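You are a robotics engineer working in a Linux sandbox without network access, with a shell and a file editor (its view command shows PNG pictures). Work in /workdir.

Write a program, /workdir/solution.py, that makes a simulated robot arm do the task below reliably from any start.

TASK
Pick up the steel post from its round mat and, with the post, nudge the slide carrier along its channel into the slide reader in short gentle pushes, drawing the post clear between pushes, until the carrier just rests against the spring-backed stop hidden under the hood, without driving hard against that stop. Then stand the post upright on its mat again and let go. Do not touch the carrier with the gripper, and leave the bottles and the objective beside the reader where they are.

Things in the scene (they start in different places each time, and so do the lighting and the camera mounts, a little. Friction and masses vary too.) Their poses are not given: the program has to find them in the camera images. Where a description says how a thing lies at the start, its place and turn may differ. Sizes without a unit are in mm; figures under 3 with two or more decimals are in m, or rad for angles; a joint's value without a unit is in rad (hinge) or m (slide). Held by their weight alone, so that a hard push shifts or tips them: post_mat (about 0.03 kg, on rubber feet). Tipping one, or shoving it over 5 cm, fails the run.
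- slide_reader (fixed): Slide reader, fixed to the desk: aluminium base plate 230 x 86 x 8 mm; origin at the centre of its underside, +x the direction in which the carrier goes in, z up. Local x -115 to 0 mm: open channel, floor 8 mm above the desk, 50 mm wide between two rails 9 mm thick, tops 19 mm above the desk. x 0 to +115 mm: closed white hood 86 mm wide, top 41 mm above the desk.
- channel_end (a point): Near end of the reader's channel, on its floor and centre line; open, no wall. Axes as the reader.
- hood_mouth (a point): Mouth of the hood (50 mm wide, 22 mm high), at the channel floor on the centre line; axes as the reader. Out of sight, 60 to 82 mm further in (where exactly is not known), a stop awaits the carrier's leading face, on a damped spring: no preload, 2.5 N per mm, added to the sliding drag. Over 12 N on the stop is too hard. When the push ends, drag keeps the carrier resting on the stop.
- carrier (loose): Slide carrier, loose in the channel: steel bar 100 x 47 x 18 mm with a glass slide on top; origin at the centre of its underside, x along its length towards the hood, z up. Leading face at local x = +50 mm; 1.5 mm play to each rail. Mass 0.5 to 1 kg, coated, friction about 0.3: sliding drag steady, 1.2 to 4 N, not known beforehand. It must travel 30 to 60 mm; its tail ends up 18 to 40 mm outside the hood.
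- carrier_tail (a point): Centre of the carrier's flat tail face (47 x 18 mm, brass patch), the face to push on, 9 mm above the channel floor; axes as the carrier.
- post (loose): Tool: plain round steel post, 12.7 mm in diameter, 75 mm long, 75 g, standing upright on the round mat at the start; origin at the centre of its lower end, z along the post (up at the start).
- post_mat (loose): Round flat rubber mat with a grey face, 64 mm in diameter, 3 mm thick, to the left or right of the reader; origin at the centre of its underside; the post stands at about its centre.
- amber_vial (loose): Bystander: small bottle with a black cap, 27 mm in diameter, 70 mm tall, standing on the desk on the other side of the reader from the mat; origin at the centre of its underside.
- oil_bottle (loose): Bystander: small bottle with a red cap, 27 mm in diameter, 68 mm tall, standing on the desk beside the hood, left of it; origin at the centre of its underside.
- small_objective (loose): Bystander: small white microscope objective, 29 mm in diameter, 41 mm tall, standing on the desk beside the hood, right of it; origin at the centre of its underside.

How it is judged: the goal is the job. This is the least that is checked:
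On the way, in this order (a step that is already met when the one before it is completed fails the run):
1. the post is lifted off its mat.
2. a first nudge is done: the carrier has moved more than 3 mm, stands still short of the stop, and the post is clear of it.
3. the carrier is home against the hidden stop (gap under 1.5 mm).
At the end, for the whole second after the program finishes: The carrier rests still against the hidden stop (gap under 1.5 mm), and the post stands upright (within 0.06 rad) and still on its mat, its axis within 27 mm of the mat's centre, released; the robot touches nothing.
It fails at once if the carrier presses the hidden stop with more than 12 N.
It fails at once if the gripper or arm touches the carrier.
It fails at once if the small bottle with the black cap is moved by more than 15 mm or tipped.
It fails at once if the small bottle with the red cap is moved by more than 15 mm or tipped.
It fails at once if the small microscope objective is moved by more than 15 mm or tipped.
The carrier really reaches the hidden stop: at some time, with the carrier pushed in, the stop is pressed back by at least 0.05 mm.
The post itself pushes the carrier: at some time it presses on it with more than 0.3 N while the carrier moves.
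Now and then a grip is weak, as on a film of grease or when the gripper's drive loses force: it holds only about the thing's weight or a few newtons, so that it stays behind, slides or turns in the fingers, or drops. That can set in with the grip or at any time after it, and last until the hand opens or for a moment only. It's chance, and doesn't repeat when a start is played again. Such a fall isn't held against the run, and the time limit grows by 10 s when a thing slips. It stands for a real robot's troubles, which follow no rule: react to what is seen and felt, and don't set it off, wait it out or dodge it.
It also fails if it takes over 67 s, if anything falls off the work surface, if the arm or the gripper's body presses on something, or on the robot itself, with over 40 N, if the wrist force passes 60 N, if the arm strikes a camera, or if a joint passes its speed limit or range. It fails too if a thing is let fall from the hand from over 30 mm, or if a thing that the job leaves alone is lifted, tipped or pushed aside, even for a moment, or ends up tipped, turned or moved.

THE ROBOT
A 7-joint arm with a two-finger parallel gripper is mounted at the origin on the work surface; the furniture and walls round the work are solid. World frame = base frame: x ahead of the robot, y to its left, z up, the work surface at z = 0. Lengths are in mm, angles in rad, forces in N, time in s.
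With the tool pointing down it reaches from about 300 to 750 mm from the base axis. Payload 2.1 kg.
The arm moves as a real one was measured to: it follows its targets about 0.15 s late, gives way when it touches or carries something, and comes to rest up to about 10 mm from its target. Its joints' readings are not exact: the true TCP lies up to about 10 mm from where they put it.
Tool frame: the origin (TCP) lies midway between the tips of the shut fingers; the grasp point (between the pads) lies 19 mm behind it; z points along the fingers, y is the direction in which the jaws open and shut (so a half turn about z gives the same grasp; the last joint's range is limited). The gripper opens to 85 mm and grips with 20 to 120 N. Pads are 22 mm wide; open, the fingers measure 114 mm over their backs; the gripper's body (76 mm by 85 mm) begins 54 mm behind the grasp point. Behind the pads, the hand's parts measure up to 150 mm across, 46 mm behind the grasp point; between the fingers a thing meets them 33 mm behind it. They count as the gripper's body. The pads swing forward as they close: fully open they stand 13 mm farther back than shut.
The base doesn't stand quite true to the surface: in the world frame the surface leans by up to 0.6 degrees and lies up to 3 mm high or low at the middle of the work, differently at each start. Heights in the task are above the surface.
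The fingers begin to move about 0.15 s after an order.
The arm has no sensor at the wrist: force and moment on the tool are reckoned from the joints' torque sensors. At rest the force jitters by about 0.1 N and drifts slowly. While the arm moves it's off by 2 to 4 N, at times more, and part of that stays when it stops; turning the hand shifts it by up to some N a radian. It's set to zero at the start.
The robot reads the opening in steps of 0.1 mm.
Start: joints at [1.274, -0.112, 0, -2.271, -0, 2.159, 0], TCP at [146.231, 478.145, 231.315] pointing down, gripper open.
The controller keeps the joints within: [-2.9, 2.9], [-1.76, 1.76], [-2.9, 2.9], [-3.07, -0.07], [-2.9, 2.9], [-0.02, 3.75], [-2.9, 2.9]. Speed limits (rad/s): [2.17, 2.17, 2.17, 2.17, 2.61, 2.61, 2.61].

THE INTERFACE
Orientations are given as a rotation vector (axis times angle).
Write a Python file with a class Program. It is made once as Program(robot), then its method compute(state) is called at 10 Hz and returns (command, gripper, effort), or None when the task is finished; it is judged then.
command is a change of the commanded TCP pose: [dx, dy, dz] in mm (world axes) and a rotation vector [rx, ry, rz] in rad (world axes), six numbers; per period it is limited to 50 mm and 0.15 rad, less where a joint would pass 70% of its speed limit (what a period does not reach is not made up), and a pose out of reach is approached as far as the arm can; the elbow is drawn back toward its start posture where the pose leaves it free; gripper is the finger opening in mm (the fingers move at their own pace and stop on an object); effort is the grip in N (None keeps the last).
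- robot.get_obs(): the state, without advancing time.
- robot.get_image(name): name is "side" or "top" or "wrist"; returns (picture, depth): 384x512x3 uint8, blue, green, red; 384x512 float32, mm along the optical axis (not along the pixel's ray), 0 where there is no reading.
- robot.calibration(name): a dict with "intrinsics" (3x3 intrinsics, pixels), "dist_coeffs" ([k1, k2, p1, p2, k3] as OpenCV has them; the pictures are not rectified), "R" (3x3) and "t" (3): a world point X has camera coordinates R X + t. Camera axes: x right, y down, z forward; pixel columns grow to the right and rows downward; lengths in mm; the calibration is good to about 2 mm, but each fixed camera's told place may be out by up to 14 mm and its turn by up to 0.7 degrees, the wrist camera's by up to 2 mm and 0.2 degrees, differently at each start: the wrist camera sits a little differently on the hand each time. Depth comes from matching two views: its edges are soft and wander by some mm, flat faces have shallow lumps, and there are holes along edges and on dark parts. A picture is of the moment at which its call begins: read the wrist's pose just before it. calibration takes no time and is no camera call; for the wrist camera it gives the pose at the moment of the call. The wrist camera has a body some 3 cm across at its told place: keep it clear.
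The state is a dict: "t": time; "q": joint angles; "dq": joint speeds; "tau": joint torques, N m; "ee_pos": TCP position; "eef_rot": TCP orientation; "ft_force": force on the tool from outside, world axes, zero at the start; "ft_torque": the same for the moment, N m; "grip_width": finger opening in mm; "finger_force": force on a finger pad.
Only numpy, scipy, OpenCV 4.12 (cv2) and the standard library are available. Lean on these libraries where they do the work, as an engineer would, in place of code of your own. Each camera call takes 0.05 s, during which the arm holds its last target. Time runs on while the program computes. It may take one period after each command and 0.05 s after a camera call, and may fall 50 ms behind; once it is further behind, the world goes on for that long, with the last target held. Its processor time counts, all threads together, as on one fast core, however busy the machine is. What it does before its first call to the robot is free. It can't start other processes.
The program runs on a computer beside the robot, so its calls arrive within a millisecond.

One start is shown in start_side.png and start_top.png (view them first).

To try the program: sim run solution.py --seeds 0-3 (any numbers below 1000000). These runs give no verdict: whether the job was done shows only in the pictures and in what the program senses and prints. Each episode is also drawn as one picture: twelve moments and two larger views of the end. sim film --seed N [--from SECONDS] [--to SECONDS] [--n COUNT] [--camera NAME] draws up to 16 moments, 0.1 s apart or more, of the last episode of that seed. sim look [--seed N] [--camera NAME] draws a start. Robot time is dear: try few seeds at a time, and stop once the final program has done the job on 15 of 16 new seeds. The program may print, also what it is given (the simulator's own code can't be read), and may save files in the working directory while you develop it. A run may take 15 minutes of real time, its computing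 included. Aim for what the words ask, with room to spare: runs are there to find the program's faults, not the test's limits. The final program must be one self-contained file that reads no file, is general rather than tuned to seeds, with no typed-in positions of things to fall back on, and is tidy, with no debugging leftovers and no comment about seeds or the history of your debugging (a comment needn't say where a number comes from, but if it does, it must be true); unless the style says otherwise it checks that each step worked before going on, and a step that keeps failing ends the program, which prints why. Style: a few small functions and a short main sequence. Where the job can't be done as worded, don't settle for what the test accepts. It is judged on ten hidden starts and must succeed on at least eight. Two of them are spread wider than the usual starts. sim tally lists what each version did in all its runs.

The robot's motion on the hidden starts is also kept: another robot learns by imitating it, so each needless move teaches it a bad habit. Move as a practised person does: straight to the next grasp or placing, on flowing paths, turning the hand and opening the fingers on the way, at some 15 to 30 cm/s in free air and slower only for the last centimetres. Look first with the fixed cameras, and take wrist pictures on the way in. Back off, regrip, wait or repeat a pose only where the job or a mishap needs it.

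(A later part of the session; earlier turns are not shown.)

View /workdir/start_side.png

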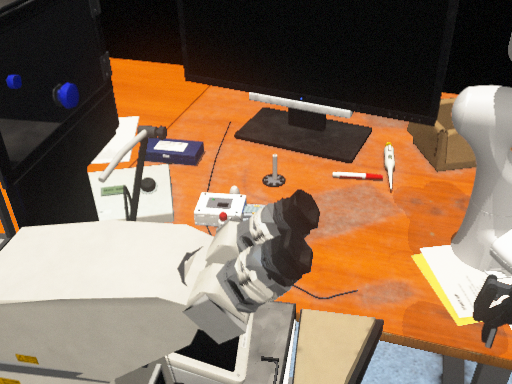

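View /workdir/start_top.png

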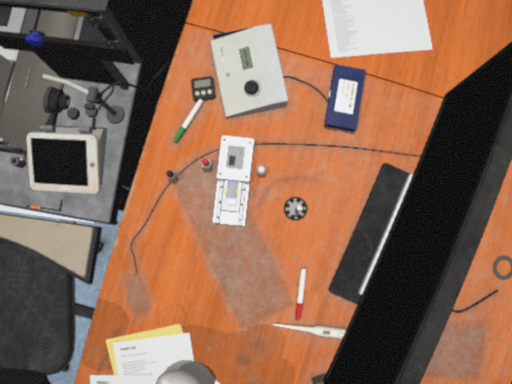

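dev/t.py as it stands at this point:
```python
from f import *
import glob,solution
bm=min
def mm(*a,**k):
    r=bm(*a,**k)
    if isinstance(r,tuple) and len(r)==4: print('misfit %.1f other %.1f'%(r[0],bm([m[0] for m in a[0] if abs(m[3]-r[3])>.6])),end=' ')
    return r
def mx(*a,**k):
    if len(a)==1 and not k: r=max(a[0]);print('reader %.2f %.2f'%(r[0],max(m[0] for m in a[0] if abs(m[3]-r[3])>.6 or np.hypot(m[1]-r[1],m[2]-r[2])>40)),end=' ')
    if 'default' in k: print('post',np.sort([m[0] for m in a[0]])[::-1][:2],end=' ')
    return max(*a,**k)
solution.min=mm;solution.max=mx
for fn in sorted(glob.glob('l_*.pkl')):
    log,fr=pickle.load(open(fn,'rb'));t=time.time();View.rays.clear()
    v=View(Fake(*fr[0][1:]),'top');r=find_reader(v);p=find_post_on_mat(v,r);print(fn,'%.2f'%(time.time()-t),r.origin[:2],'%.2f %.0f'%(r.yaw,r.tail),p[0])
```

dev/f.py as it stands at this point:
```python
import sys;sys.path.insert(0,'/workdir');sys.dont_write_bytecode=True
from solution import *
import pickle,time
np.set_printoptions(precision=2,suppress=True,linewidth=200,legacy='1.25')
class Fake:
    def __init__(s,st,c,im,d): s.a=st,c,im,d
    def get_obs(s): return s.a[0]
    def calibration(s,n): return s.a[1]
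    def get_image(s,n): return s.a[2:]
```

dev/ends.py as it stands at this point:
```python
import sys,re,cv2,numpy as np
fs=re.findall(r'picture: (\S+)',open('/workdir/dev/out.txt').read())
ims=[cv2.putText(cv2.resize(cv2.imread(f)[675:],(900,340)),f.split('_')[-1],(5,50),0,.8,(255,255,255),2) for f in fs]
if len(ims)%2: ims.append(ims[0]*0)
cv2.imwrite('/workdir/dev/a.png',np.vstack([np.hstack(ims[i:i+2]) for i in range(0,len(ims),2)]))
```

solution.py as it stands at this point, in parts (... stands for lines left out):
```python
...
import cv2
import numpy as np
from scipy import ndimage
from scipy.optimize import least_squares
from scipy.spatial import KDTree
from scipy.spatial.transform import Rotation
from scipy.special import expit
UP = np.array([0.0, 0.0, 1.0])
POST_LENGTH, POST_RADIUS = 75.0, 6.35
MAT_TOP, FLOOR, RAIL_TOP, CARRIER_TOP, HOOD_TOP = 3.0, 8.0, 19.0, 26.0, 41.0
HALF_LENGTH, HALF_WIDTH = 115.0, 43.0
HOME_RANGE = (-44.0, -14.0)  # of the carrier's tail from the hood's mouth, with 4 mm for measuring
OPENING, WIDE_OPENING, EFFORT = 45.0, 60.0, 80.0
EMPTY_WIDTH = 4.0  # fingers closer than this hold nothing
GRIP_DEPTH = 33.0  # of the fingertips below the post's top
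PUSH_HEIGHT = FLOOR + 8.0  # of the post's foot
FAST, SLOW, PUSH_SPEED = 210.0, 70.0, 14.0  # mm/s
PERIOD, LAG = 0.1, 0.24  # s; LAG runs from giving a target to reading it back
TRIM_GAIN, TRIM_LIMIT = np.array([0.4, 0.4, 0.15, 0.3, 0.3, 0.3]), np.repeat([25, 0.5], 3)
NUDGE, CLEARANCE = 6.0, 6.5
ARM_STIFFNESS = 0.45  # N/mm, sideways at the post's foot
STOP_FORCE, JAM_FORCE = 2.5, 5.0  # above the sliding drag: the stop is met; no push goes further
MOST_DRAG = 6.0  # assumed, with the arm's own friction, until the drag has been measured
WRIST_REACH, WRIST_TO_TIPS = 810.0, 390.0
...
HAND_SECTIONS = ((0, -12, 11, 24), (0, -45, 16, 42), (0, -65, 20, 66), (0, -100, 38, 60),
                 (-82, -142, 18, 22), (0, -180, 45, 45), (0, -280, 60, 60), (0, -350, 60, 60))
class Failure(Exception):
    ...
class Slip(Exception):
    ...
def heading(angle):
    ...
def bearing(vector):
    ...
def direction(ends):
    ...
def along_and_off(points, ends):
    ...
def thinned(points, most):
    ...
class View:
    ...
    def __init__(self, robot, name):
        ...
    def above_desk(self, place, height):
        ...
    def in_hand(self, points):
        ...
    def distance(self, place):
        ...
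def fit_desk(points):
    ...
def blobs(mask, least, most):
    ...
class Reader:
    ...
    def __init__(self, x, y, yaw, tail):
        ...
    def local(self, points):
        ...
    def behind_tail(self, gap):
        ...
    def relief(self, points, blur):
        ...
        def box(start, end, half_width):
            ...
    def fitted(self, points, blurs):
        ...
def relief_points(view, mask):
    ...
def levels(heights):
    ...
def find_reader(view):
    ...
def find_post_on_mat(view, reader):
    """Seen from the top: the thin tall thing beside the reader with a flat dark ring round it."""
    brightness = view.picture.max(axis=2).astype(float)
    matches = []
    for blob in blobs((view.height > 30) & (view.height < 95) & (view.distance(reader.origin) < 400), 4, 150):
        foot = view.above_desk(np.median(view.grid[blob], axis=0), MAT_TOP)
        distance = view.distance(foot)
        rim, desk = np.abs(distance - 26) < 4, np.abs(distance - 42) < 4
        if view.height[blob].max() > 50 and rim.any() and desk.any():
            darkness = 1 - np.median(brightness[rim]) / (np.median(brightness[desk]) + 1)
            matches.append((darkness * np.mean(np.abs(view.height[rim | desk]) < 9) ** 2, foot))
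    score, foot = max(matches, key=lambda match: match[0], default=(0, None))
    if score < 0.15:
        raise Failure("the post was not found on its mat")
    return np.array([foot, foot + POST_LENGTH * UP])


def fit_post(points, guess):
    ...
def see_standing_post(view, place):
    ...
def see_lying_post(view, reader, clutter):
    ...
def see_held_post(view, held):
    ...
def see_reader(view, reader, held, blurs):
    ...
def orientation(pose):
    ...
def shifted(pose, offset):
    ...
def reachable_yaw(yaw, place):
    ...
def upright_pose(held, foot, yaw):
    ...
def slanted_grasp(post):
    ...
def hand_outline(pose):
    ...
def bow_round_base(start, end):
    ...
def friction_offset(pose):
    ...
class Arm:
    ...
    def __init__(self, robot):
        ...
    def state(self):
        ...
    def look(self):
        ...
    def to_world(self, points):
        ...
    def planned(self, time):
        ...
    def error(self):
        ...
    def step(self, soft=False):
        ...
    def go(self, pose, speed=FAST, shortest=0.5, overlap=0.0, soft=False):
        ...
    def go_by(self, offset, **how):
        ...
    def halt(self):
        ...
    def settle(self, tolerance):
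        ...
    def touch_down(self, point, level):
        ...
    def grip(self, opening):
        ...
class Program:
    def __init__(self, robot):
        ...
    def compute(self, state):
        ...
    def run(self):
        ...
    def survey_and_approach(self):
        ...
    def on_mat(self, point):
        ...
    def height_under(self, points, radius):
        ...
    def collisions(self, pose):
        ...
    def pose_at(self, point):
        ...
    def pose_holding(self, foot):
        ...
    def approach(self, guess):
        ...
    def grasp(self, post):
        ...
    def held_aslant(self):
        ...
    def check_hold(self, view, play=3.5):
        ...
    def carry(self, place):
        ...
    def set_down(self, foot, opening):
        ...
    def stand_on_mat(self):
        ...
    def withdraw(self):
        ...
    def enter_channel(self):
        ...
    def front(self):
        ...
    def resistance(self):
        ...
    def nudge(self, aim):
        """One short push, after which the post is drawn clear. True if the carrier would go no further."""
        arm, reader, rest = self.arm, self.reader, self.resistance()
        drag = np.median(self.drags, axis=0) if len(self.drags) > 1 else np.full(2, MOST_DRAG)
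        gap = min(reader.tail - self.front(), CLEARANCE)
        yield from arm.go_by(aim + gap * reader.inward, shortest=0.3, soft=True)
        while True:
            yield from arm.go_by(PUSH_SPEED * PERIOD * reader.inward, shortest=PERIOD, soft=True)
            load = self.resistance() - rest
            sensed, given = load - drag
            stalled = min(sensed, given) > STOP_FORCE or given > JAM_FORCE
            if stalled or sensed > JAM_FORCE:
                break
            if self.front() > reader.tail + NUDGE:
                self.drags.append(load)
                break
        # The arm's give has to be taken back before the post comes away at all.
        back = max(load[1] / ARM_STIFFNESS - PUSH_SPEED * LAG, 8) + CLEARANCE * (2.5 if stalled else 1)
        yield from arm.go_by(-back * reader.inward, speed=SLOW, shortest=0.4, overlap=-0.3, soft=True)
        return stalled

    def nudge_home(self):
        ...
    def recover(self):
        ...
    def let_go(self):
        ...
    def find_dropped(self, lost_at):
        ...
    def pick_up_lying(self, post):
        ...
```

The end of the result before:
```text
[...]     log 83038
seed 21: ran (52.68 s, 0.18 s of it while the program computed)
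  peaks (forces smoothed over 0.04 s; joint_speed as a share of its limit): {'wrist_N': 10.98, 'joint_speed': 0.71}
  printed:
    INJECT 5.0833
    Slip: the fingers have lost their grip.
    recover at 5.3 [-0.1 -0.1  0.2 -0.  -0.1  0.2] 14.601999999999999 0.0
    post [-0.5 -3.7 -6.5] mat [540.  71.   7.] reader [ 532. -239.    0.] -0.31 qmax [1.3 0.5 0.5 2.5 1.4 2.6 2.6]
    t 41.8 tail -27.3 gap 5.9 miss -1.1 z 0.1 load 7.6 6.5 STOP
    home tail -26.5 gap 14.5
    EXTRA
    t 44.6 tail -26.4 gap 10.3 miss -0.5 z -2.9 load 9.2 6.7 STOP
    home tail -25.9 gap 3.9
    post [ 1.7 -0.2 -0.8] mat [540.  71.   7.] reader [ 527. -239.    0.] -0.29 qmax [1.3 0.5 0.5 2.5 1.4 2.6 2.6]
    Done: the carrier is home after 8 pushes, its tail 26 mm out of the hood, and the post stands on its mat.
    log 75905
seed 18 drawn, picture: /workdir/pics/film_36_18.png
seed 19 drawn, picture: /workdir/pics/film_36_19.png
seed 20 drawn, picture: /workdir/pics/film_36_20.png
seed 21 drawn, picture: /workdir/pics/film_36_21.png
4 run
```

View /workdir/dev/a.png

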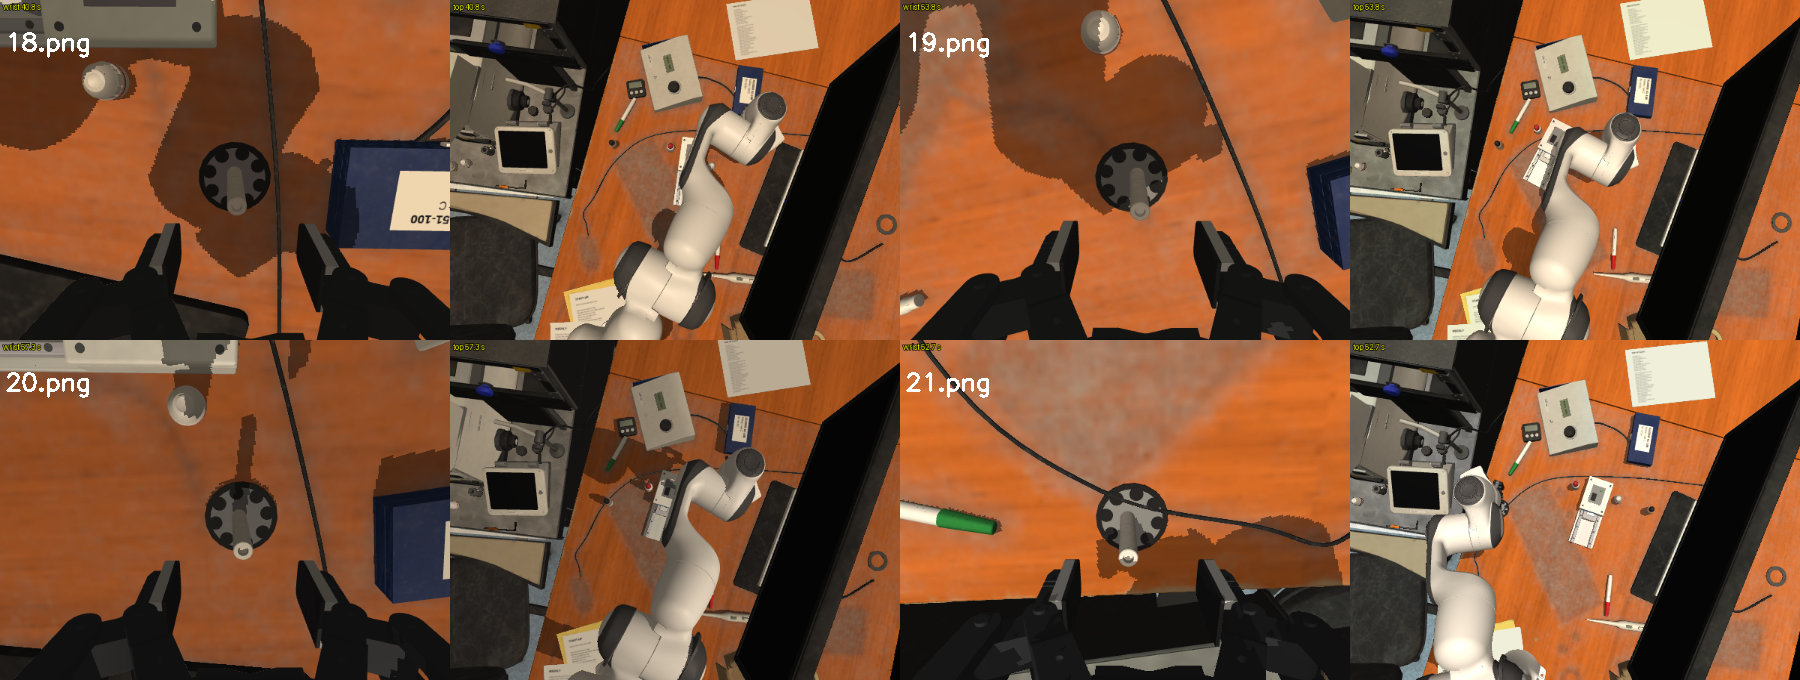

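```bash
cd /workdir; sed -i 's/view.distance(reader.origin) < 400/view.distance(reader.origin) < 550/' solution.py; (cd dev; python3 t.py | awk '{print $2,$3,$5,$6}' | tr '\n' ';'); echo; sed -n '1,/^class Program/p' solution.py; awk 'length>120{print FNR}' solution.py; wc -l solution.py
```

```text
0.85 0.48 [0.46 0.02];0.87 0.46 [0.49 0.03];0.86 0.47 [0.42 0.04];0.91 0.49 [0.42 0.11];0.88 0.46 [0.55 0.06];0.86 0.49 [0.47 0.01];0.88 0.48 [0.36 0.09];0.87 0.49 [0.43 0.12];0.86 0.44 [0.49 0.04];0.78 0.49 [0.49 0.03];0.82 0.52 [0.44 0.02];0.85 0.49 [0.41 0.05];0.87 0.47 [0.48 0.16];0.87 0.46 [0.37 0.02];0.83 0.43 [0.5 0.02];0.85 0.49 [0.54 0.09];0.90 0.50 [0.45 0.09];0.83 0.48 [0.43 0.07];0.87 0.49 [0.49 0.04];0.84 0.45 [0.55 0.16];0.83 0.49 [0.45 0.19];0.85 0.49 [0.4 0.06];
"""Nudge the slide carrier home with the steel post, then stand the post on its mat again.

Lengths are in mm, angles in rad, forces in N. A hand pose is [x, y, z, lean x, lean y, yaw];
a post is the pair of its end points, [foot, top]. Every action is a generator of commands.
"""
import cv2
import numpy as np
from scipy import ndimage
from scipy.optimize import least_squares
from scipy.spatial import KDTree
from scipy.spatial.transform import Rotation
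from scipy.special import expit

UP = np.array([0.0, 0.0, 1.0])
POST_LENGTH, POST_RADIUS = 75.0, 6.35
MAT_TOP, FLOOR, RAIL_TOP, CARRIER_TOP, HOOD_TOP = 3.0, 8.0, 19.0, 26.0, 41.0
HALF_LENGTH, HALF_WIDTH = 115.0, 43.0
HOME_RANGE = (-44.0, -14.0)  # of the carrier's tail from the hood's mouth, with 4 mm for measuring
OPENING, WIDE_OPENING, EFFORT = 45.0, 60.0, 80.0
EMPTY_WIDTH = 4.0  # fingers closer than this hold nothing
GRIP_DEPTH = 33.0  # of the fingertips below the post's top
PUSH_HEIGHT = FLOOR + 8.0  # of the post's foot
FAST, SLOW, PUSH_SPEED = 210.0, 70.0, 14.0  # mm/s
PERIOD, LAG = 0.1, 0.24  # s; LAG runs from giving a target to reading it back
TRIM_GAIN, TRIM_LIMIT = np.array([0.4, 0.4, 0.15, 0.3, 0.3, 0.3]), np.repeat([25, 0.5], 3)
NUDGE, CLEARANCE = 6.0, 6.5
ARM_STIFFNESS = 0.45  # N/mm, sideways at the post's foot
STOP_FORCE, JAM_FORCE = 2.5, 5.0  # above the sliding drag: the stop is met; no push goes further
MOST_DRAG = 6.0  # assumed, with the arm's own friction, until the drag has been measured
WRIST_REACH, WRIST_TO_TIPS = 810.0, 390.0
# Cross-sections of fingers, linkage, camera and wrist in the hand's frame: x, z, half sizes in x and y.
HAND_SECTIONS = ((0, -12, 11, 24), (0, -45, 16, 42), (0, -65, 20, 66), (0, -100, 38, 60),
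                 (-82, -142, 18, 22), (0, -180, 45, 45), (0, -280, 60, 60), (0, -350, 60, 60))


class Failure(Exception):
    """A step did not work."""


class Slip(Exception):
    """The post is no longer held as it should be."""


def heading(angle):
    return np.array([np.cos(angle), np.sin(angle), 0.0])


def bearing(vector):
    return np.arctan2(vector[1], vector[0])


def direction(ends):
    return (ends[1] - ends[0]) / np.linalg.norm(ends[1] - ends[0])


def along_and_off(points, ends):
    """Each point's distance along the line through two ends, and its distance from that line."""
    along = (points - ends[0]) @ direction(ends)
    return along, np.linalg.norm(points - ends[0] - np.outer(along, direction(ends)), axis=1)


def thinned(points, most):
    return points[np.linspace(0, len(points) - 1, min(most, len(points))).astype(int)]


# ---------------------------------------------------------------- seeing

class View:
    """One picture, with each pixel's world point and height above the desk (NaN without depth)."""

    rays = {}

    def __init__(self, robot, name):
        state, self.cal = robot.get_obs(), robot.calibration(name)
        self.picture, depth = robot.get_image(name)
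        self.tcp, self.hand = state["ee_pos"], Rotation.from_rotvec(state["eef_rot"]).as_matrix()
        self.opening = state["grip_width"]
        if name not in self.rays:
            pixels = np.indices(depth.shape, np.float32)[::-1].reshape(2, -1).T.copy()
            flat = cv2.undistortPoints(pixels[:, None], self.cal["intrinsics"], self.cal["dist_coeffs"])
            self.rays[name] = np.dstack([flat.reshape(*depth.shape, 2), np.ones_like(depth)])
        local = self.rays[name] * np.where(depth > 0, depth, np.nan)[..., None]
        self.grid = cv2.transform(local, self.cal["R"].T @ np.c_[np.eye(3), -self.cal["t"]])
        self.desk = fit_desk(self.grid[::6, ::6].reshape(-1, 3))
        self.height = cv2.transform(self.grid, np.r_[-self.desk[:2], 1, -self.desk[2]][None])

    def above_desk(self, place, height):
        return np.r_[place[:2], self.desk @ np.r_[place[:2], 1] + height]

    def in_hand(self, points):
        return (points - self.tcp) @ self.hand

    def distance(self, place):
        return np.hypot(*(self.grid[..., i] - float(place[i]) for i in (0, 1)))


def fit_desk(points):
    """The desk's plane, as (a, b, c) of z = a x + b y + c."""
    points = points[np.abs(points[:, 2]) < 35]
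    if len(points) < 100:
        raise Failure("the desk is not in view")
    rows = np.c_[points[:, :2], np.ones(len(points))]
    plane = np.array([0, 0, np.median(points[:, 2])])
    for band in (6, 4, 3, 2):
        near = np.abs(rows @ plane - points[:, 2]) < band
        plane = np.linalg.lstsq(rows[near], points[near, 2], rcond=None)[0]
    return plane


def blobs(mask, least, most):
    """Pixel indices of the connected parts of a mask that have a fitting size."""
    labels, _ = ndimage.label(mask)
    for label, box in enumerate(ndimage.find_objects(labels), 1):
        rows, columns = np.nonzero(labels[box] == label)
        if least <= len(rows) <= most:
            yield rows + box[0].start, columns + box[1].start


class Reader:
    """The reader's place and turn, and the place of the carrier's tail along it."""

    def __init__(self, x, y, yaw, tail):
        self.origin, self.yaw, self.tail = np.array([x, y, 0.0]), yaw, tail
        self.inward, self.left = heading(yaw), heading(yaw + np.pi / 2)

    def local(self, points):
        offset = points - self.origin
        return offset @ self.inward, offset @ self.left

    def behind_tail(self, gap):
        """Where the post's axis is when it stands this far clear of the carrier."""
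        return self.origin + (self.tail - POST_RADIUS - gap) * self.inward

    def relief(self, points, blur):
        """The height that reader and carrier should have at these points, with soft edges."""
        x, y = self.local(points)

        def box(start, end, half_width):
            return expit(np.minimum(np.minimum(x - start, end - x), half_width - np.abs(y)) / blur)

        rails = box(-HALF_LENGTH, 0, 34) - box(-HALF_LENGTH, 0, 25)
        return (FLOOR * box(-HALF_LENGTH, 0, HALF_WIDTH) + HOOD_TOP * box(0, HALF_LENGTH, HALF_WIDTH)
                + (RAIL_TOP - FLOOR) * rails + (CARRIER_TOP - FLOOR) * box(self.tail, 0, 24))

    def fitted(self, points, blurs):
        """The reader moved to fit points of (x, y, height), coarse to fine."""
        reader = self
        for blur in blurs:
            edges = np.abs(reader.relief(points, blur) - reader.relief(points, blur / 8)) > 0.3
            sample = thinned(points[edges], 2500)
            if len(sample) < 100:
                raise Failure("the reader is not in view")
            fit = least_squares(lambda p: Reader(*p).relief(sample, blur) - sample[:, 2],
                                [*reader.origin[:2], reader.yaw, reader.tail], x_scale=[1, 1, 0.01, 1],
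                                loss="soft_l1", f_scale=3, ftol=1e-5, max_nfev=12)
            reader = Reader(*fit.x)
        return reader


def relief_points(view, mask):
    return thinned(np.c_[view.grid[mask][:, :2], view.height[mask]], 25000)


def levels(heights):
    """How well each height agrees with the channel's floor, with rails or carrier, and with the hood."""
    offsets = heights[..., None] - [FLOOR, (RAIL_TOP + CARRIER_TOP) / 2, HOOD_TOP]
    return np.float32(np.exp(-(offsets / [5, 8, 8]) ** 2))


def find_reader(view):
    """Seen from the top: match the reader's relief, at every turn, to a height map of the arm's reach."""
    cell, known = 6, np.abs(view.height) < 100
    xs, ys = np.arange(100, 950, cell), np.arange(-750, 750, cell)
    sums, counts = (np.histogram2d(*view.grid[known].T[:2], (xs, ys), weights=w)[0] for w in (view.height[known], None))
    seen = levels(np.where(counts > 0, sums / np.maximum(counts, 1), np.inf))
    patch = np.dstack([*np.mgrid[-22:23, -22:23] * cell, np.zeros((45, 45))])
    matches = []
    for yaw in np.radians(np.arange(-180, 180, 10)):
        model = levels(Reader(0, 0, yaw, -75).relief(patch, 1))
        model /= 3 * np.sum(model ** 2, axis=(0, 1))
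        _, score, _, (j, i) = cv2.minMaxLoc(cv2.matchTemplate(seen, model, cv2.TM_CCORR))
        matches.append((score, xs[i] + 22.5 * cell, ys[j] + 22.5 * cell, yaw))
    score, *place = max(matches)
    if score < 0.55:
        raise Failure("the slide reader was not found")
    return Reader(*place, -75).fitted(relief_points(view, known & (view.distance(place) < 140)), (4, 2))


def find_post_on_mat(view, reader):
    """Seen from the top: the thin tall thing beside the reader with a flat dark ring round it."""
    brightness = view.picture.max(axis=2).astype(float)
    matches = []
    for blob in blobs((view.height > 30) & (view.height < 95) & (view.distance(reader.origin) < 550), 4, 150):
        foot = view.above_desk(np.median(view.grid[blob], axis=0), MAT_TOP)
        distance = view.distance(foot)
        rim, desk = np.abs(distance - 26) < 4, np.abs(distance - 42) < 4
        if view.height[blob].max() > 50 and rim.any() and desk.any():
            darkness = 1 - np.median(brightness[rim]) / (np.median(brightness[desk]) + 1)
            matches.append((darkness * np.mean(np.abs(view.height[rim | desk]) < 9) ** 2, foot))
    score, foot = max(matches, key=lambda match: match[0], default=(0, None))
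    if score < 0.15:
        raise Failure("the post was not found on its mat")
    return np.array([foot, foot + POST_LENGTH * UP])


def fit_post(points, guess):
    """The post as a cylinder through the points, starting from a guess; None if they show no post."""
    if len(points) < 100:
        return None
    across, sample, shift = np.linalg.svd((guess[1] - guess[0])[None])[2][1:], thinned(points, 400), np.zeros(4)
    for loss in ("soft_l1", "cauchy"):
        shift = least_squares(lambda p: along_and_off(sample, guess + p.reshape(2, 2) @ across)[1] - POST_RADIUS,
                              shift, loss=loss, f_scale=0.6, ftol=1e-4, max_nfev=20).x
    ends = guess + shift.reshape(2, 2) @ across
    along, off = along_and_off(points, ends)
    body = along[off < POST_RADIUS + 1.5]
    if len(body) < 100 or np.ptp(body) < POST_LENGTH / 2:
        return None
    top = np.percentile(body, 97)
    return ends[0] + np.outer([top - POST_LENGTH, top], direction(ends))


def see_standing_post(view, place):
    """The post standing free near this place, or None."""
    cap = view.grid[(view.distance(place) < 40) & (view.height > POST_LENGTH - 2.5) & (view.height < 92)]
    _, y, z = view.in_hand(cap).T
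    cap = cap[(np.abs(y) < view.opening / 2 - 6) | (z > 12)]  # not the fingers
    if len(cap) < 40:
        return None
    top = np.median(cap[cap[:, 2] > np.percentile(cap[:, 2], 80) - 1.5], axis=0)
    return np.array([top - POST_LENGTH * UP, top])


def see_lying_post(view, reader, clutter):
    """A post-sized rod that lies where nothing lay at the start, or None."""
    mask = (view.height > 7) & (view.height < 58)
    points = np.c_[view.grid[mask][:, :2], view.height[mask]]
    mask[mask] = points[:, 2] > reader.relief(points, 0.5) + 7
    for blob in blobs(ndimage.binary_opening(ndimage.binary_closing(mask)), 40, 6000):
        points = view.grid[blob][mask[blob]]
        centre, size, _ = cv2.minAreaRect(points[:, :2].copy())
        known = np.linalg.norm(clutter[:, :2] - centre, axis=1).min(initial=np.inf) < 10
        if known or abs(max(size) - POST_LENGTH) > 9 or not 7 < min(size) < 19:
            continue
        axis = np.linalg.svd(points - points.mean(axis=0), full_matrices=False)[2][0]
        middle = np.r_[centre, np.median(points[:, 2]) - 0.8 * POST_RADIUS]
        return middle + np.outer([-0.5, 0.5], POST_LENGTH * axis)
    return None


def see_held_post(view, held):
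    """The post in the hand's frame, starting from how it was last held; None if it is not there."""
    points = view.in_hand(view.grid[::2, ::2][view.height[::2, ::2] > CARRIER_TOP + 4])
    along, off = along_and_off(points, held)
    between_pads = np.abs(points[:, 1] - held[1, 1]) < np.where(points[:, 2] > 4, 12, 4)
    post = fit_post(points[between_pads & (off < 30) & (along > -5) & (points[:, 2] > -48)], held)
    if post is not None:
        post[:, 1] = post[:, 1].mean()  # it lies flat against the pads
    return post


def see_reader(view, reader, held, blurs):
    """The reader and the carrier's tail, refined in a wrist picture that also shows the held post."""
    points = relief_points(view, (view.distance(reader.origin - 40 * reader.inward) < 110) & (view.height < 45))
    foot = view.tcp + view.hand @ held[0]
    keep = (np.abs(reader.local(points)[1]) < 50 + 3 * blurs[0]) & (np.hypot(*(points - foot).T[:2]) > 11)
    return reader.fitted(points[keep], blurs)


# ---------------------------------------------------------------- moving

def orientation(pose):
    return Rotation.from_rotvec([pose[3], pose[4], 0]) * Rotation.from_euler("xz", [np.pi, pose[5]])


def shifted(pose, offset):
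    return pose + np.r_[offset, 0, 0, 0]


def reachable_yaw(yaw, place):
    """The nearest yaw that keeps the last joint well within its range at this place."""
    return bearing(place) + np.clip(bearing(heading(yaw - bearing(place))), -2.4, 2.4)


def upright_pose(held, foot, yaw):
    """The hand pose, at this yaw, that holds the post upright with its foot at this point."""
    pose = np.r_[foot, 0, 0, yaw]
    pose[3:5] = Rotation.align_vectors(UP, orientation(pose).apply(direction(held)))[0].as_rotvec()[:2]
    return shifted(pose, -orientation(pose).apply(held[0]))


def slanted_grasp(post):
    """A grasp near the top of a lying post, leaning over that end so that it can be stood up."""
    axis = direction(post)
    turn = bearing(heading(bearing(axis) - bearing(post[1])))
    yaw = bearing(post[1]) + turn - (abs(turn) > 2.3) * np.copysign(np.pi, turn)
    lean = np.clip((WRIST_REACH - np.hypot(*post[1, :2])) / (WRIST_TO_TIPS * max(np.cos(turn), 0.1)), 0.25, 0.5)
    return np.r_[post[1] - 16 * axis + UP, lean * np.cross(UP, axis)[:2], yaw]


def hand_outline(pose):
    points = [(x + i * half_x, j * half_y, z) for x, z, half_x, half_y in HAND_SECTIONS
              for i in (-1, 0, 1) for j in np.linspace(-1, 1, 6)]
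    return pose[:3] + orientation(pose).apply(points)


def bow_round_base(start, end):
    """How far the middle of a move must bow outwards so that the elbow does not fold up."""
    middle = (start + end) / 2
    reach = min(400, np.hypot(*start[:2]), np.hypot(*end[:2]))
    return max(reach - np.hypot(*middle[:2]), 0) * heading(bearing(middle))


def friction_offset(pose):
    """The shift and turn that make up for the joints' friction while the hand rises."""
    outward = heading(bearing(pose))
    return np.r_[1.5 * UP - 4 * outward, 0.01 * np.cross(UP, outward)]


class Arm:
    """Blends overlapping moves into one path and trims away the arm's offset from it."""

    def __init__(self, robot):
        self.robot = robot
        self.target = self.state["ee_pos"], Rotation.from_rotvec(self.state["eef_rot"])
        self.goal = np.r_[self.target[0], 0, 0, bearing(self.target[1].apply([1, 0, 0]))]
        self.moves = []
        self.trim = self.earlier_trim = np.zeros(6)
        self.rising = 0.0  # from -1 after going down to 1 after going up
        self.opening = OPENING
        self.holding = False

    @property
    def state(self):
        return self.robot.get_obs()

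    def look(self):
        return View(self.robot, "wrist")

    def to_world(self, points):
        state = self.state
        return state["ee_pos"] + Rotation.from_rotvec(state["eef_rot"]).apply(points)

    def planned(self, time):
        pose = self.goal
        for start, duration, change, bow in self.moves:
            time_left = 1 - np.clip((time - start) / duration, 0, 1)
            way_left = time_left ** 2 * (3 - 2 * time_left)
            pose = shifted(pose - way_left * change, 4 * way_left * (1 - way_left) * bow)
        return pose

    def error(self):
        state = self.state
        due = self.planned(state["t"] - LAG)
        turn = orientation(due) * Rotation.from_rotvec(state["eef_rot"]).inv()
        return np.r_[due[:3] - state["ee_pos"], turn.as_rotvec()]

    def step(self, soft=False):
        """One period. When soft, the trim is left as it is, so the arm gives way to what it touches."""
        if self.holding and (self.state["grip_width"] < EMPTY_WIDTH or self.state["finger_force"] < EFFORT / 2):
            raise Slip("the fingers have lost their grip")
        if not soft and self.state["ft_force"][2] > 18:
            raise Failure("the hand has come down on something")
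        pending, self.earlier_trim = self.trim - self.earlier_trim, self.trim
        pose = self.planned(self.state["t"])
        climb = (pose - self.planned(self.state["t"] - PERIOD))[2]
        if not soft:
            self.rising = np.clip(self.rising + climb / 4, -1, 1)
            self.trim = np.clip(self.trim + TRIM_GAIN * (self.error() - pending), -TRIM_LIMIT, TRIM_LIMIT)
        offset = self.trim + (self.rising + np.tanh(climb / 10)) * friction_offset(pose)
        position, rotation = pose[:3] + offset[:3], Rotation.from_rotvec(offset[3:]) * orientation(pose)
        shift, turn = position - self.target[0], (rotation * self.target[1].inv()).as_rotvec()
        share = 1 / max(1, np.linalg.norm(shift) / 49, np.linalg.norm(turn) / 0.148)
        self.target = self.target[0] + share * shift, Rotation.from_rotvec(share * turn) * self.target[1]
        yield share * np.r_[shift, turn], self.opening, EFFORT

    def go(self, pose, speed=FAST, shortest=0.5, overlap=0.0, soft=False):
        """Move to a pose, returning `overlap` seconds early so that the next one blends in (late, if negative)."""
        change, start = pose - self.goal, self.state["t"] - PERIOD
        duration = max(np.linalg.norm(change[:3]) / speed, np.linalg.norm(change[3:]) / 0.85, shortest)
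        self.moves = [move for move in self.moves if move[0] + move[1] > start - LAG]
        self.moves.append((start, duration, change, bow_round_base(self.goal, pose)))
        self.goal = pose
        while self.state["t"] < start + duration - overlap + PERIOD / 2:
            yield from self.step(soft)

    def go_by(self, offset, **how):
        yield from self.go(shifted(self.goal, offset), **how)

    def halt(self):
        self.goal, self.moves = self.planned(self.state["t"] - PERIOD), []
        yield from self.go(self.goal, shortest=0.4, soft=True)

    def settle(self, tolerance):
        """Wait until the hand is at its goal to within this distance, and turned as it should be."""
        for _ in range(12):
            miss = max(np.linalg.norm(self.state["ee_pos"] - self.goal[:3]) / tolerance,
                       np.linalg.norm(self.error()[3:5]) / 0.03)
            if miss < 1:
                return
            yield from self.step()
        if miss > 3:
            raise Failure("the arm does not reach its target")

    def touch_down(self, point, level):
        """Feel downwards until this point of the hand's frame bears at about this level."""
        free = self.state["ft_force"][2]
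        for _ in range(12):
            yield from self.go_by(-1.2 * UP, shortest=PERIOD, soft=True)
            gap = self.to_world(point)[2] - level
            if gap < (2 if self.state["ft_force"][2] > free + 2 else -3):
                return
        if gap > 6:
            raise Failure("something is in the way down")

    def grip(self, opening):
        """Open or shut the fingers and wait until they are there or press on something."""
        self.opening, self.holding = opening, False
        for _ in range(8):
            yield from self.step(soft=True)
            state = self.state
            if abs(state["grip_width"] - opening) < 4 or (opening == 0 and state["finger_force"] > EFFORT / 2):
                break
        self.holding = opening == 0


# ---------------------------------------------------------------- the job

class Program:
705 solution.py
```

```bash
cd /workdir; cat > dev/ed.py <<'E'
s=open('solution.py').read()
def rep(a,b):
    global s
    assert s.count(a)>=1,a; s=s.replace(a,b)
rep('self.cal','cal')
rep('view.distance(reader.origin) < 550','view.distance(reader.origin) < 480')
rep(', -75)',', MID_TAIL)')
rep('(view.distance(place) < 140)), (4, 2))','(view.distance(place) < 140)), (6, 4, 2))')
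rep('HALF_WIDTH = 115.0, 43.0\n',"HALF_WIDTH = 115.0, 43.0  # of the reader\nMID_TAIL = -74.0  # middle of the range in which the carrier's tail can start; the fit sets out from it\n")
rep('FLOOR, RAIL_TOP, CARRIER_TOP, HOOD_TOP = 3.0, 8.0, 19.0, 26.0, 41.0','FLOOR, RAIL_TOP, CARRIER_TOP, HOOD_TOP = 3.0, 8.0, 19.0, 26.0, 41.0  # above the desk')
rep('6.0, 6.5','6.0, 8.5  # length of a push; gap to which the post is drawn back')
rep('(2.5 if stalled','(2 if stalled')
rep('gap * reader.inward, shortest=0.3,','gap * reader.inward, shortest=0.4,')
open('solution.py','w').write(s)
E
python3 dev/ed.py; cd dev; cat > t2.py <<'E'
from f import *
import glob,solution
for fn in sorted(glob.glob('l_*.pkl')):
    log,fr=pickle.load(open(fn,'rb'));View.rays.clear();v=View(Fake(*fr[0][1:]),'top');o=[]
    for g in (-52,-74,-102):
        solution.MID_TAIL=g;r=find_reader(v);o+=[round(r.tail),round(r.yaw,2)]
    print(o,end=' ')
E
python3 t2.py; cd ..; sim run solution.py --seeds 100-107 | tee dev/out.txt | grep -v drawn; python3 dev/ends.py
```

View /workdir/dev/a.png

```text
[-82, -0.15, -82, -0.15, -82, -0.15] [-74, -0.16, -74, -0.16, -74, -0.16] [-73, 0.35, -73, 0.35, -73, 0.35] [-75, 0.0, -75, 0.0, -75, 0.0] [-80, 0.0, -80, 0.0, -80, 0.01] [-76, -0.48, -76, -0.48, -76, -0.48] [-70, -0.33, -70, -0.33, -70, -0.33] [-79, 0.56, -79, 0.56, -78, 0.56] [-72, -0.52, -72, -0.52, -72, -0.52] [-82, -0.26, -82, -0.26, -82, -0.26] [-78, -0.78, -78, -0.78, -78, -0.78] [-82, -0.14, -82, -0.14, -82, -0.14] [-79, 0.04, -79, 0.04, -79, 0.04] [-81, -0.16, -81, -0.16, -81, -0.16] [-73, -0.32, -73, -0.32, -73, -0.32] [-71, -0.06, -71, -0.06, -71, -0.06] [-81, -0.16, -81, -0.16, -81, -0.16] [-81, 0.14, -81, 0.14, -81, 0.14] [-80, -0.31, -80, -0.31, -80, -0.31] [-74, -0.34, -74, -0.34, -74, -0.34] [-68, -0.31, -68, -0.31, -68, -0.31] [-77, 0.29, -77, 0.29, -77, 0.29] seed 100: ran (29.51 s, 0.21 s of it while the program computed)
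  peaks (forces smoothed over 0.04 s; joint_speed as a share of its limit): {'wrist_N': 4.87, 'joint_speed': 0.28}
  printed:
    Done: the carrier is home after 7 pushes, its tail 20 mm out of the hood, and the post stands on its mat.
seed 101: ran (26.06 s, 0.21 s of it while the program computed)
  peaks (forces smoothed over 0.04 s; joint_speed as a share of its limit): {'wrist_N': 4.41, 'joint_speed': 0.29}
  printed:
    Done: the carrier is home after 6 pushes, its tail 33 mm out of the hood, and the post stands on its mat.
seed 102: ran (29.01 s, 0.21 s of it while the program computed)
  peaks (forces smoothed over 0.04 s; joint_speed as a share of its limit): {'wrist_N': 5.38, 'joint_speed': 0.25}
  printed:
    Done: the carrier is home after 7 pushes, its tail 25 mm out of the hood, and the post stands on its mat.
seed 103: ran (28.31 s, 0.21 s of it while the program computed)
  peaks (forces smoothed over 0.04 s; joint_speed as a share of its limit): {'wrist_N': 5.61, 'joint_speed': 0.27}
  printed:
    Done: the carrier is home after 7 pushes, its tail 22 mm out of the hood, and the post stands on its mat.
seed 104: ran (27.36 s, 0.21 s of it while the program computed)
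  peaks (forces smoothed over 0.04 s; joint_speed as a share of its limit): {'wrist_N': 6.23, 'joint_speed': 0.29}
  printed:
    Done: the carrier is home after 6 pushes, its tail 30 mm out of the hood, and the post stands on its mat.
seed 105: ran (29.29 s, 0.19 s of it while the program computed)
  peaks (forces smoothed over 0.04 s; joint_speed as a share of its limit): {'wrist_N': 6.19, 'joint_speed': 0.27}
  printed:
    Slip: the fingers have lost their grip.
    Done: the carrier is home after 6 pushes, its tail 31 mm out of the hood, and the post stands on its mat.
seed 106: ran (35.16 s, 0.21 s of it while the program computed)
  peaks (forces smoothed over 0.04 s; joint_speed as a share of its limit): {'wrist_N': 6.64, 'joint_speed': 0.27}
  printed:
    Slip: the fingers have lost their grip.
    Done: the carrier is home after 8 pushes, its tail 20 mm out of the hood, and the post stands on its mat.
seed 107: ran (26.86 s, 0.21 s of it while the program computed)
  peaks (forces smoothed over 0.04 s; joint_speed as a share of its limit): {'wrist_N': 5.76, 'joint_speed': 0.33}
  printed:
    Done: the carrier is home after 6 pushes, its tail 29 mm out of the hood, and the post stands on its mat.
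8 run
```

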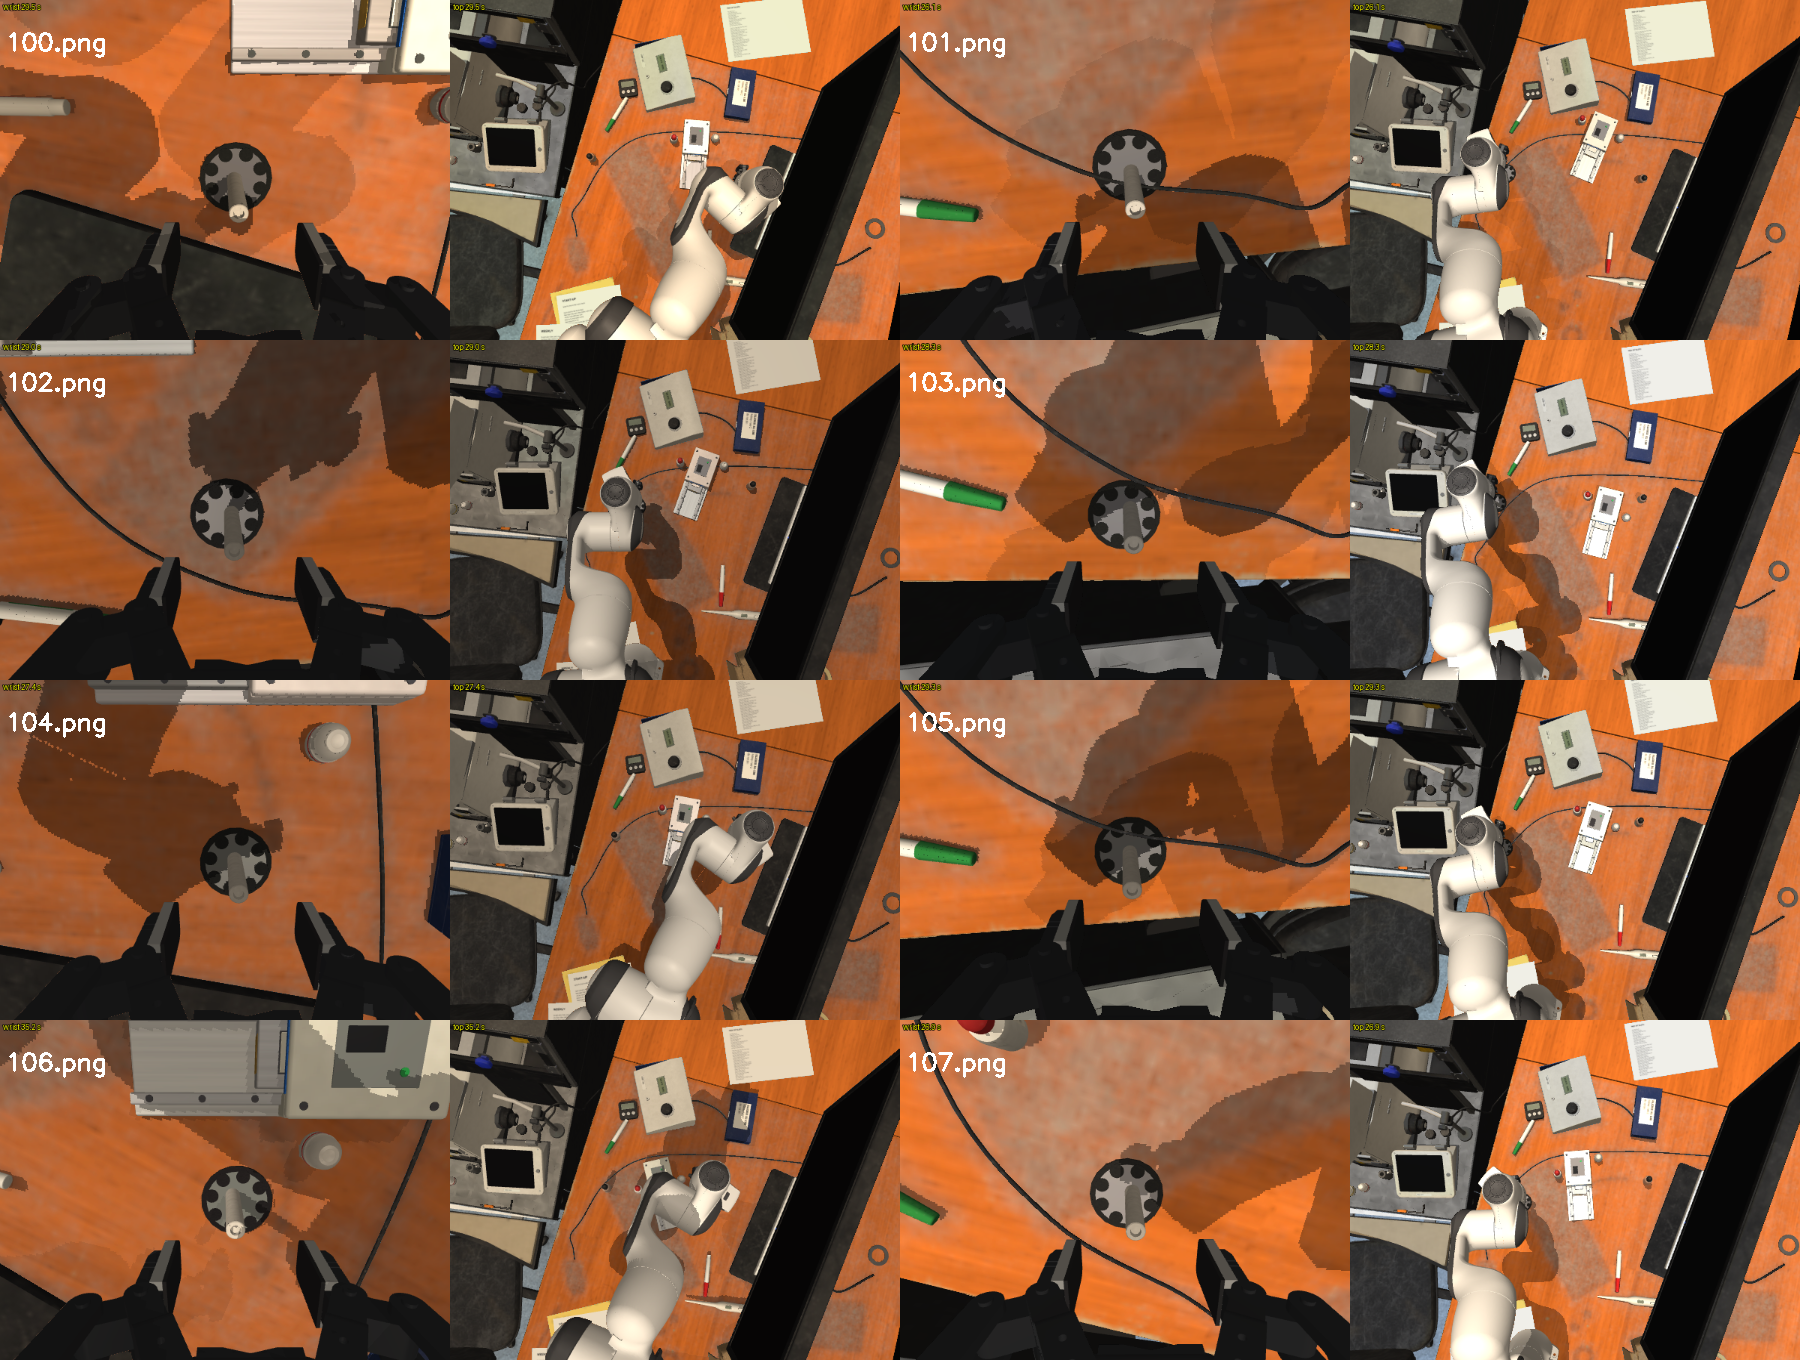

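```bash
cd /workdir; sim run solution.py --seeds 108-115 | tee dev/out.txt | grep -v drawn; python3 dev/ends.py; sim tally
```

View /workdir/dev/a.png

```text
seed 108: ran (24.7 s, 0.2 s of it while the program computed)
  peaks (forces smoothed over 0.04 s; joint_speed as a share of its limit): {'wrist_N': 5.84, 'joint_speed': 0.51}
  printed:
    Done: the carrier is home after 5 pushes, its tail 33 mm out of the hood, and the post stands on its mat.
seed 109: ran (27.7 s, 0.2 s of it while the program computed)
  peaks (forces smoothed over 0.04 s; joint_speed as a share of its limit): {'wrist_N': 6.96, 'joint_speed': 0.27}
  printed:
    Done: the carrier is home after 7 pushes, its tail 27 mm out of the hood, and the post stands on its mat.
seed 110: ran (25.36 s, 0.21 s of it while the program computed)
  peaks (forces smoothed over 0.04 s; joint_speed as a share of its limit): {'wrist_N': 4.32, 'joint_speed': 0.32}
  printed:
    Done: the carrier is home after 6 pushes, its tail 33 mm out of the hood, and the post stands on its mat.
seed 111: ran (29.11 s, 0.21 s of it while the program computed)
  peaks (forces smoothed over 0.04 s; joint_speed as a share of its limit): {'wrist_N': 5.51, 'joint_speed': 0.28}
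  printed:
    Done: the carrier is home after 7 pushes, its tail 24 mm out of the hood, and the post stands on its mat.
seed 112: ran (25.44 s, 0.19 s of it while the program computed)
  peaks (forces smoothed over 0.04 s; joint_speed as a share of its limit): {'wrist_N': 5.9, 'joint_speed': 0.27}
  printed:
    Done: the carrier is home after 6 pushes, its tail 36 mm out of the hood, and the post stands on its mat.
seed 113: ran (35.56 s, 0.21 s of it while the program computed)
  peaks (forces smoothed over 0.04 s; joint_speed as a share of its limit): {'wrist_N': 6.74, 'joint_speed': 0.65}
  printed:
    Slip: the fingers have lost their grip.
    Done: the carrier is home after 7 pushes, its tail 29 mm out of the hood, and the post stands on its mat.
seed 114: ran (29.2 s, 0.2 s of it while the program computed)
  peaks (forces smoothed over 0.04 s; joint_speed as a share of its limit): {'wrist_N': 6.69, 'joint_speed': 0.28}
  printed:
    Done: the carrier is home after 7 pushes, its tail 26 mm out of the hood, and the post stands on its mat.
seed 115: ran (24.97 s, 0.22 s of it while the program computed)
  peaks (forces smoothed over 0.04 s; joint_speed as a share of its limit): {'wrist_N': 6.36, 'joint_speed': 0.36}
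  printed:
    Done: the carrier is home after 6 pushes, its tail 38 mm out of the hood, and the post stands on its mat.
8 run
versions 1-3: 8 runs
version 4, dev/logged.py: 1 runs, on seeds 0; peak wrist force 7 N, highest fall 0 mm, largest shift of a thing to be left alone 0 mm
version 5, dev/logged.py: 5 runs, on seeds 1-5; peak wrist force 10 N, highest fall 0 mm, largest shift of a thing to be left alone 0 mm
version 6, dev/logged.py: 6 runs, on seeds 6-11; peak wrist force 9 N, highest fall 0 mm, largest shift of a thing to be left alone 0 mm
version 7, dev/logged.py: 1 runs, on seeds 12; peak wrist force 5 N, highest fall 0 mm, largest shift of a thing to be left alone 0 mm
version 8, dev/logged.py: 1 runs, on seeds 13; peak wrist force 0 N, highest fall 0 mm, largest shift of a thing to be left alone 0 mm
version 9, dev/logged.py: 2 runs, on seeds 14-15; peak wrist force 37 N, highest fall 58 mm, largest shift of a thing to be left alone 8 mm
version 10, dev/logged.py: 1 runs, on seeds 12; peak wrist force 5 N, highest fall 0 mm, largest shift of a thing to be left alone 0 mm
version 11, dev/logged.py: 1 runs, on seeds 13; peak wrist force 6 N, highest fall 3 mm, largest shift of a thing to be left alone 0 mm
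version 12, dev/logged.py: 2 runs, on seeds 15-16; peak wrist force 14 N, highest fall 39 mm, largest shift of a thing to be left alone 3 mm
version 13, dev/logged.py: 4 runs, on seeds 15-18; peak wrist force 11 N, highest fall 33 mm, largest shift of a thing to be left alone 0 mm
version 14, dev/logged.py: 4 runs, on seeds 18-21; peak wrist force 19 N, highest fall 40 mm, largest shift of a thing to be left alone 0 mm
version 15, solution.py as it stands: 16 runs, on seeds 100-115; peak wrist force 7 N, highest fall 0 mm, largest shift of a thing to be left alone 0 mm
```

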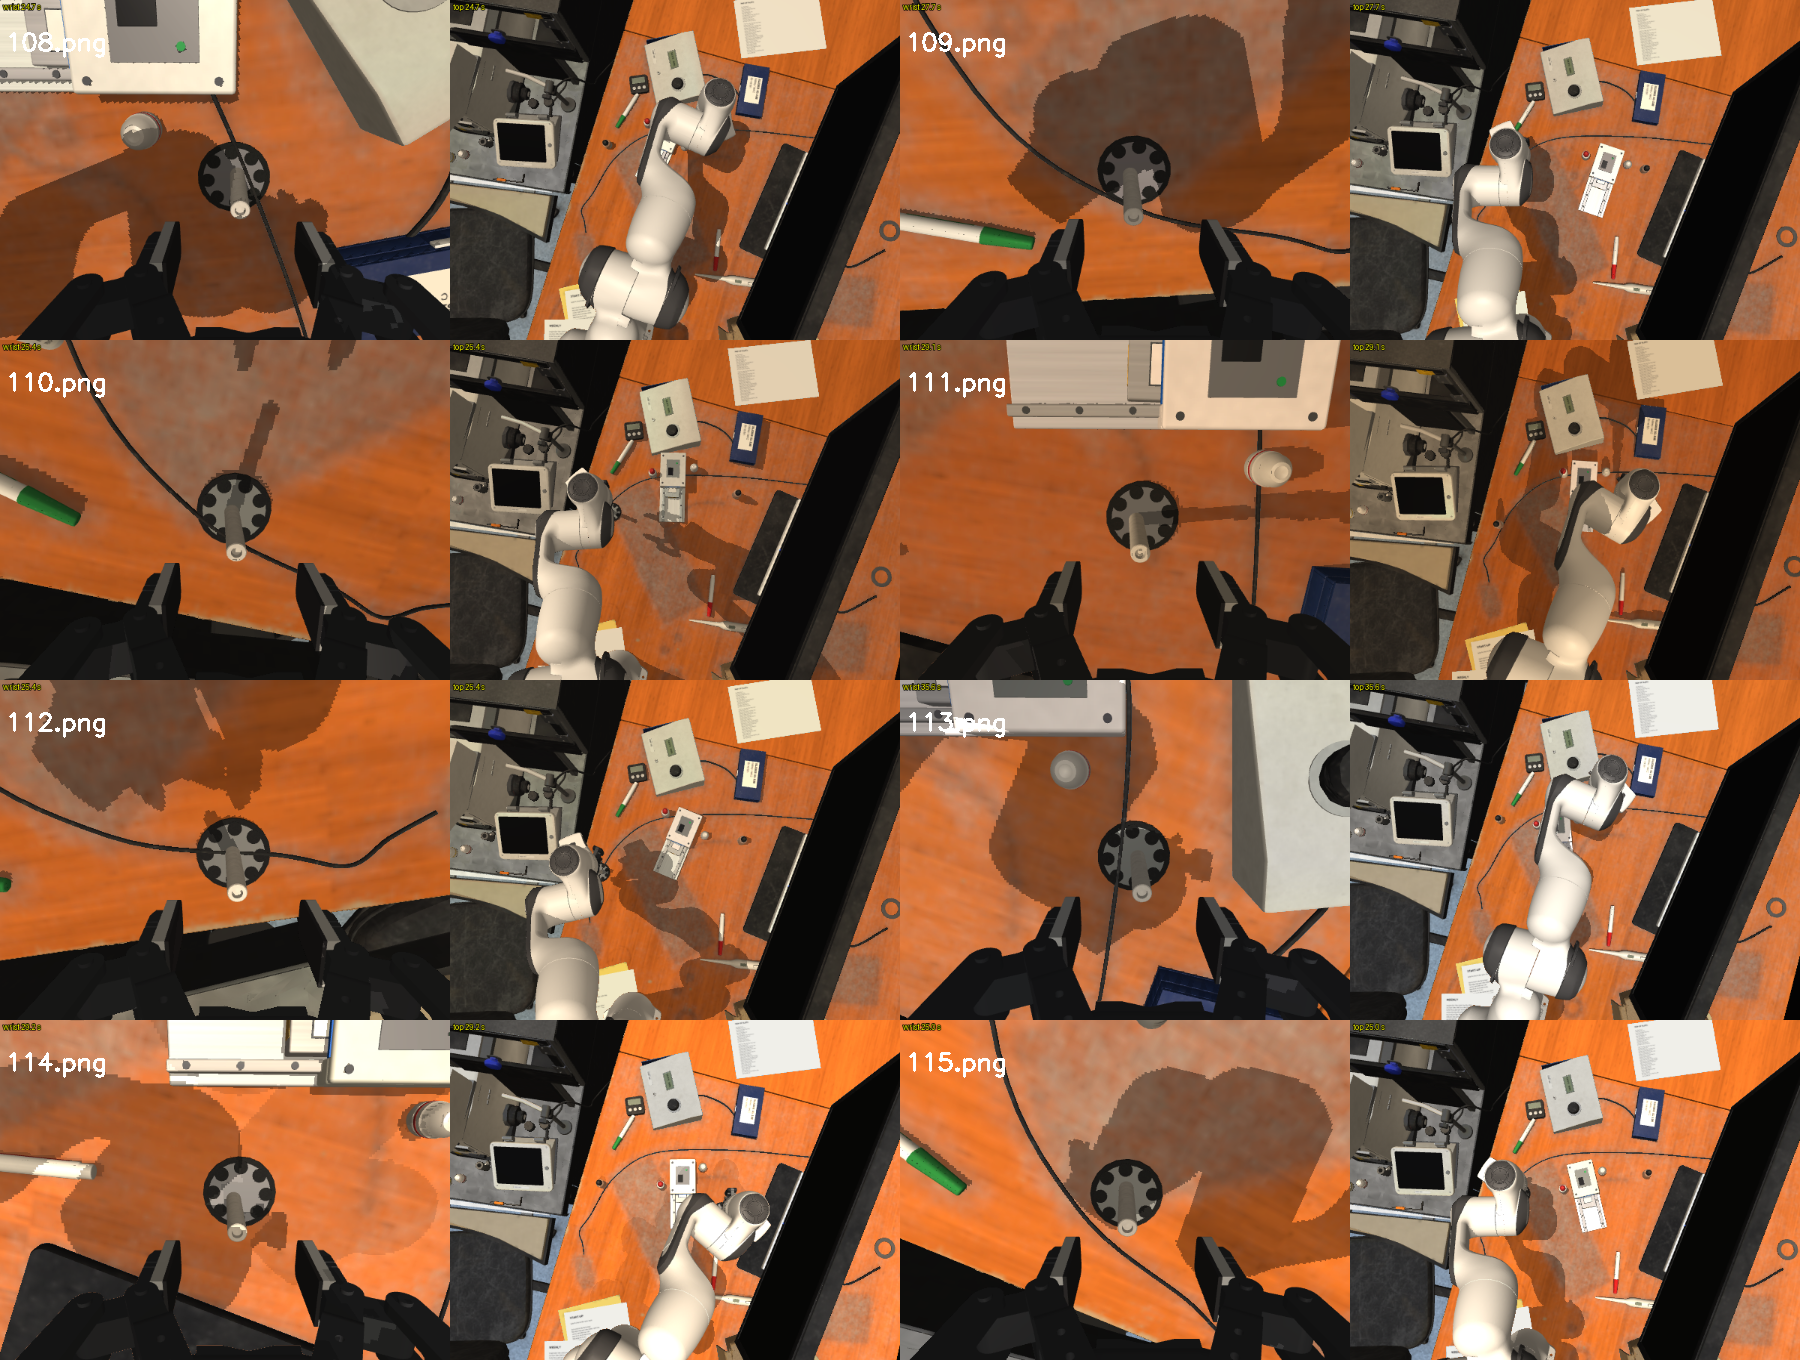

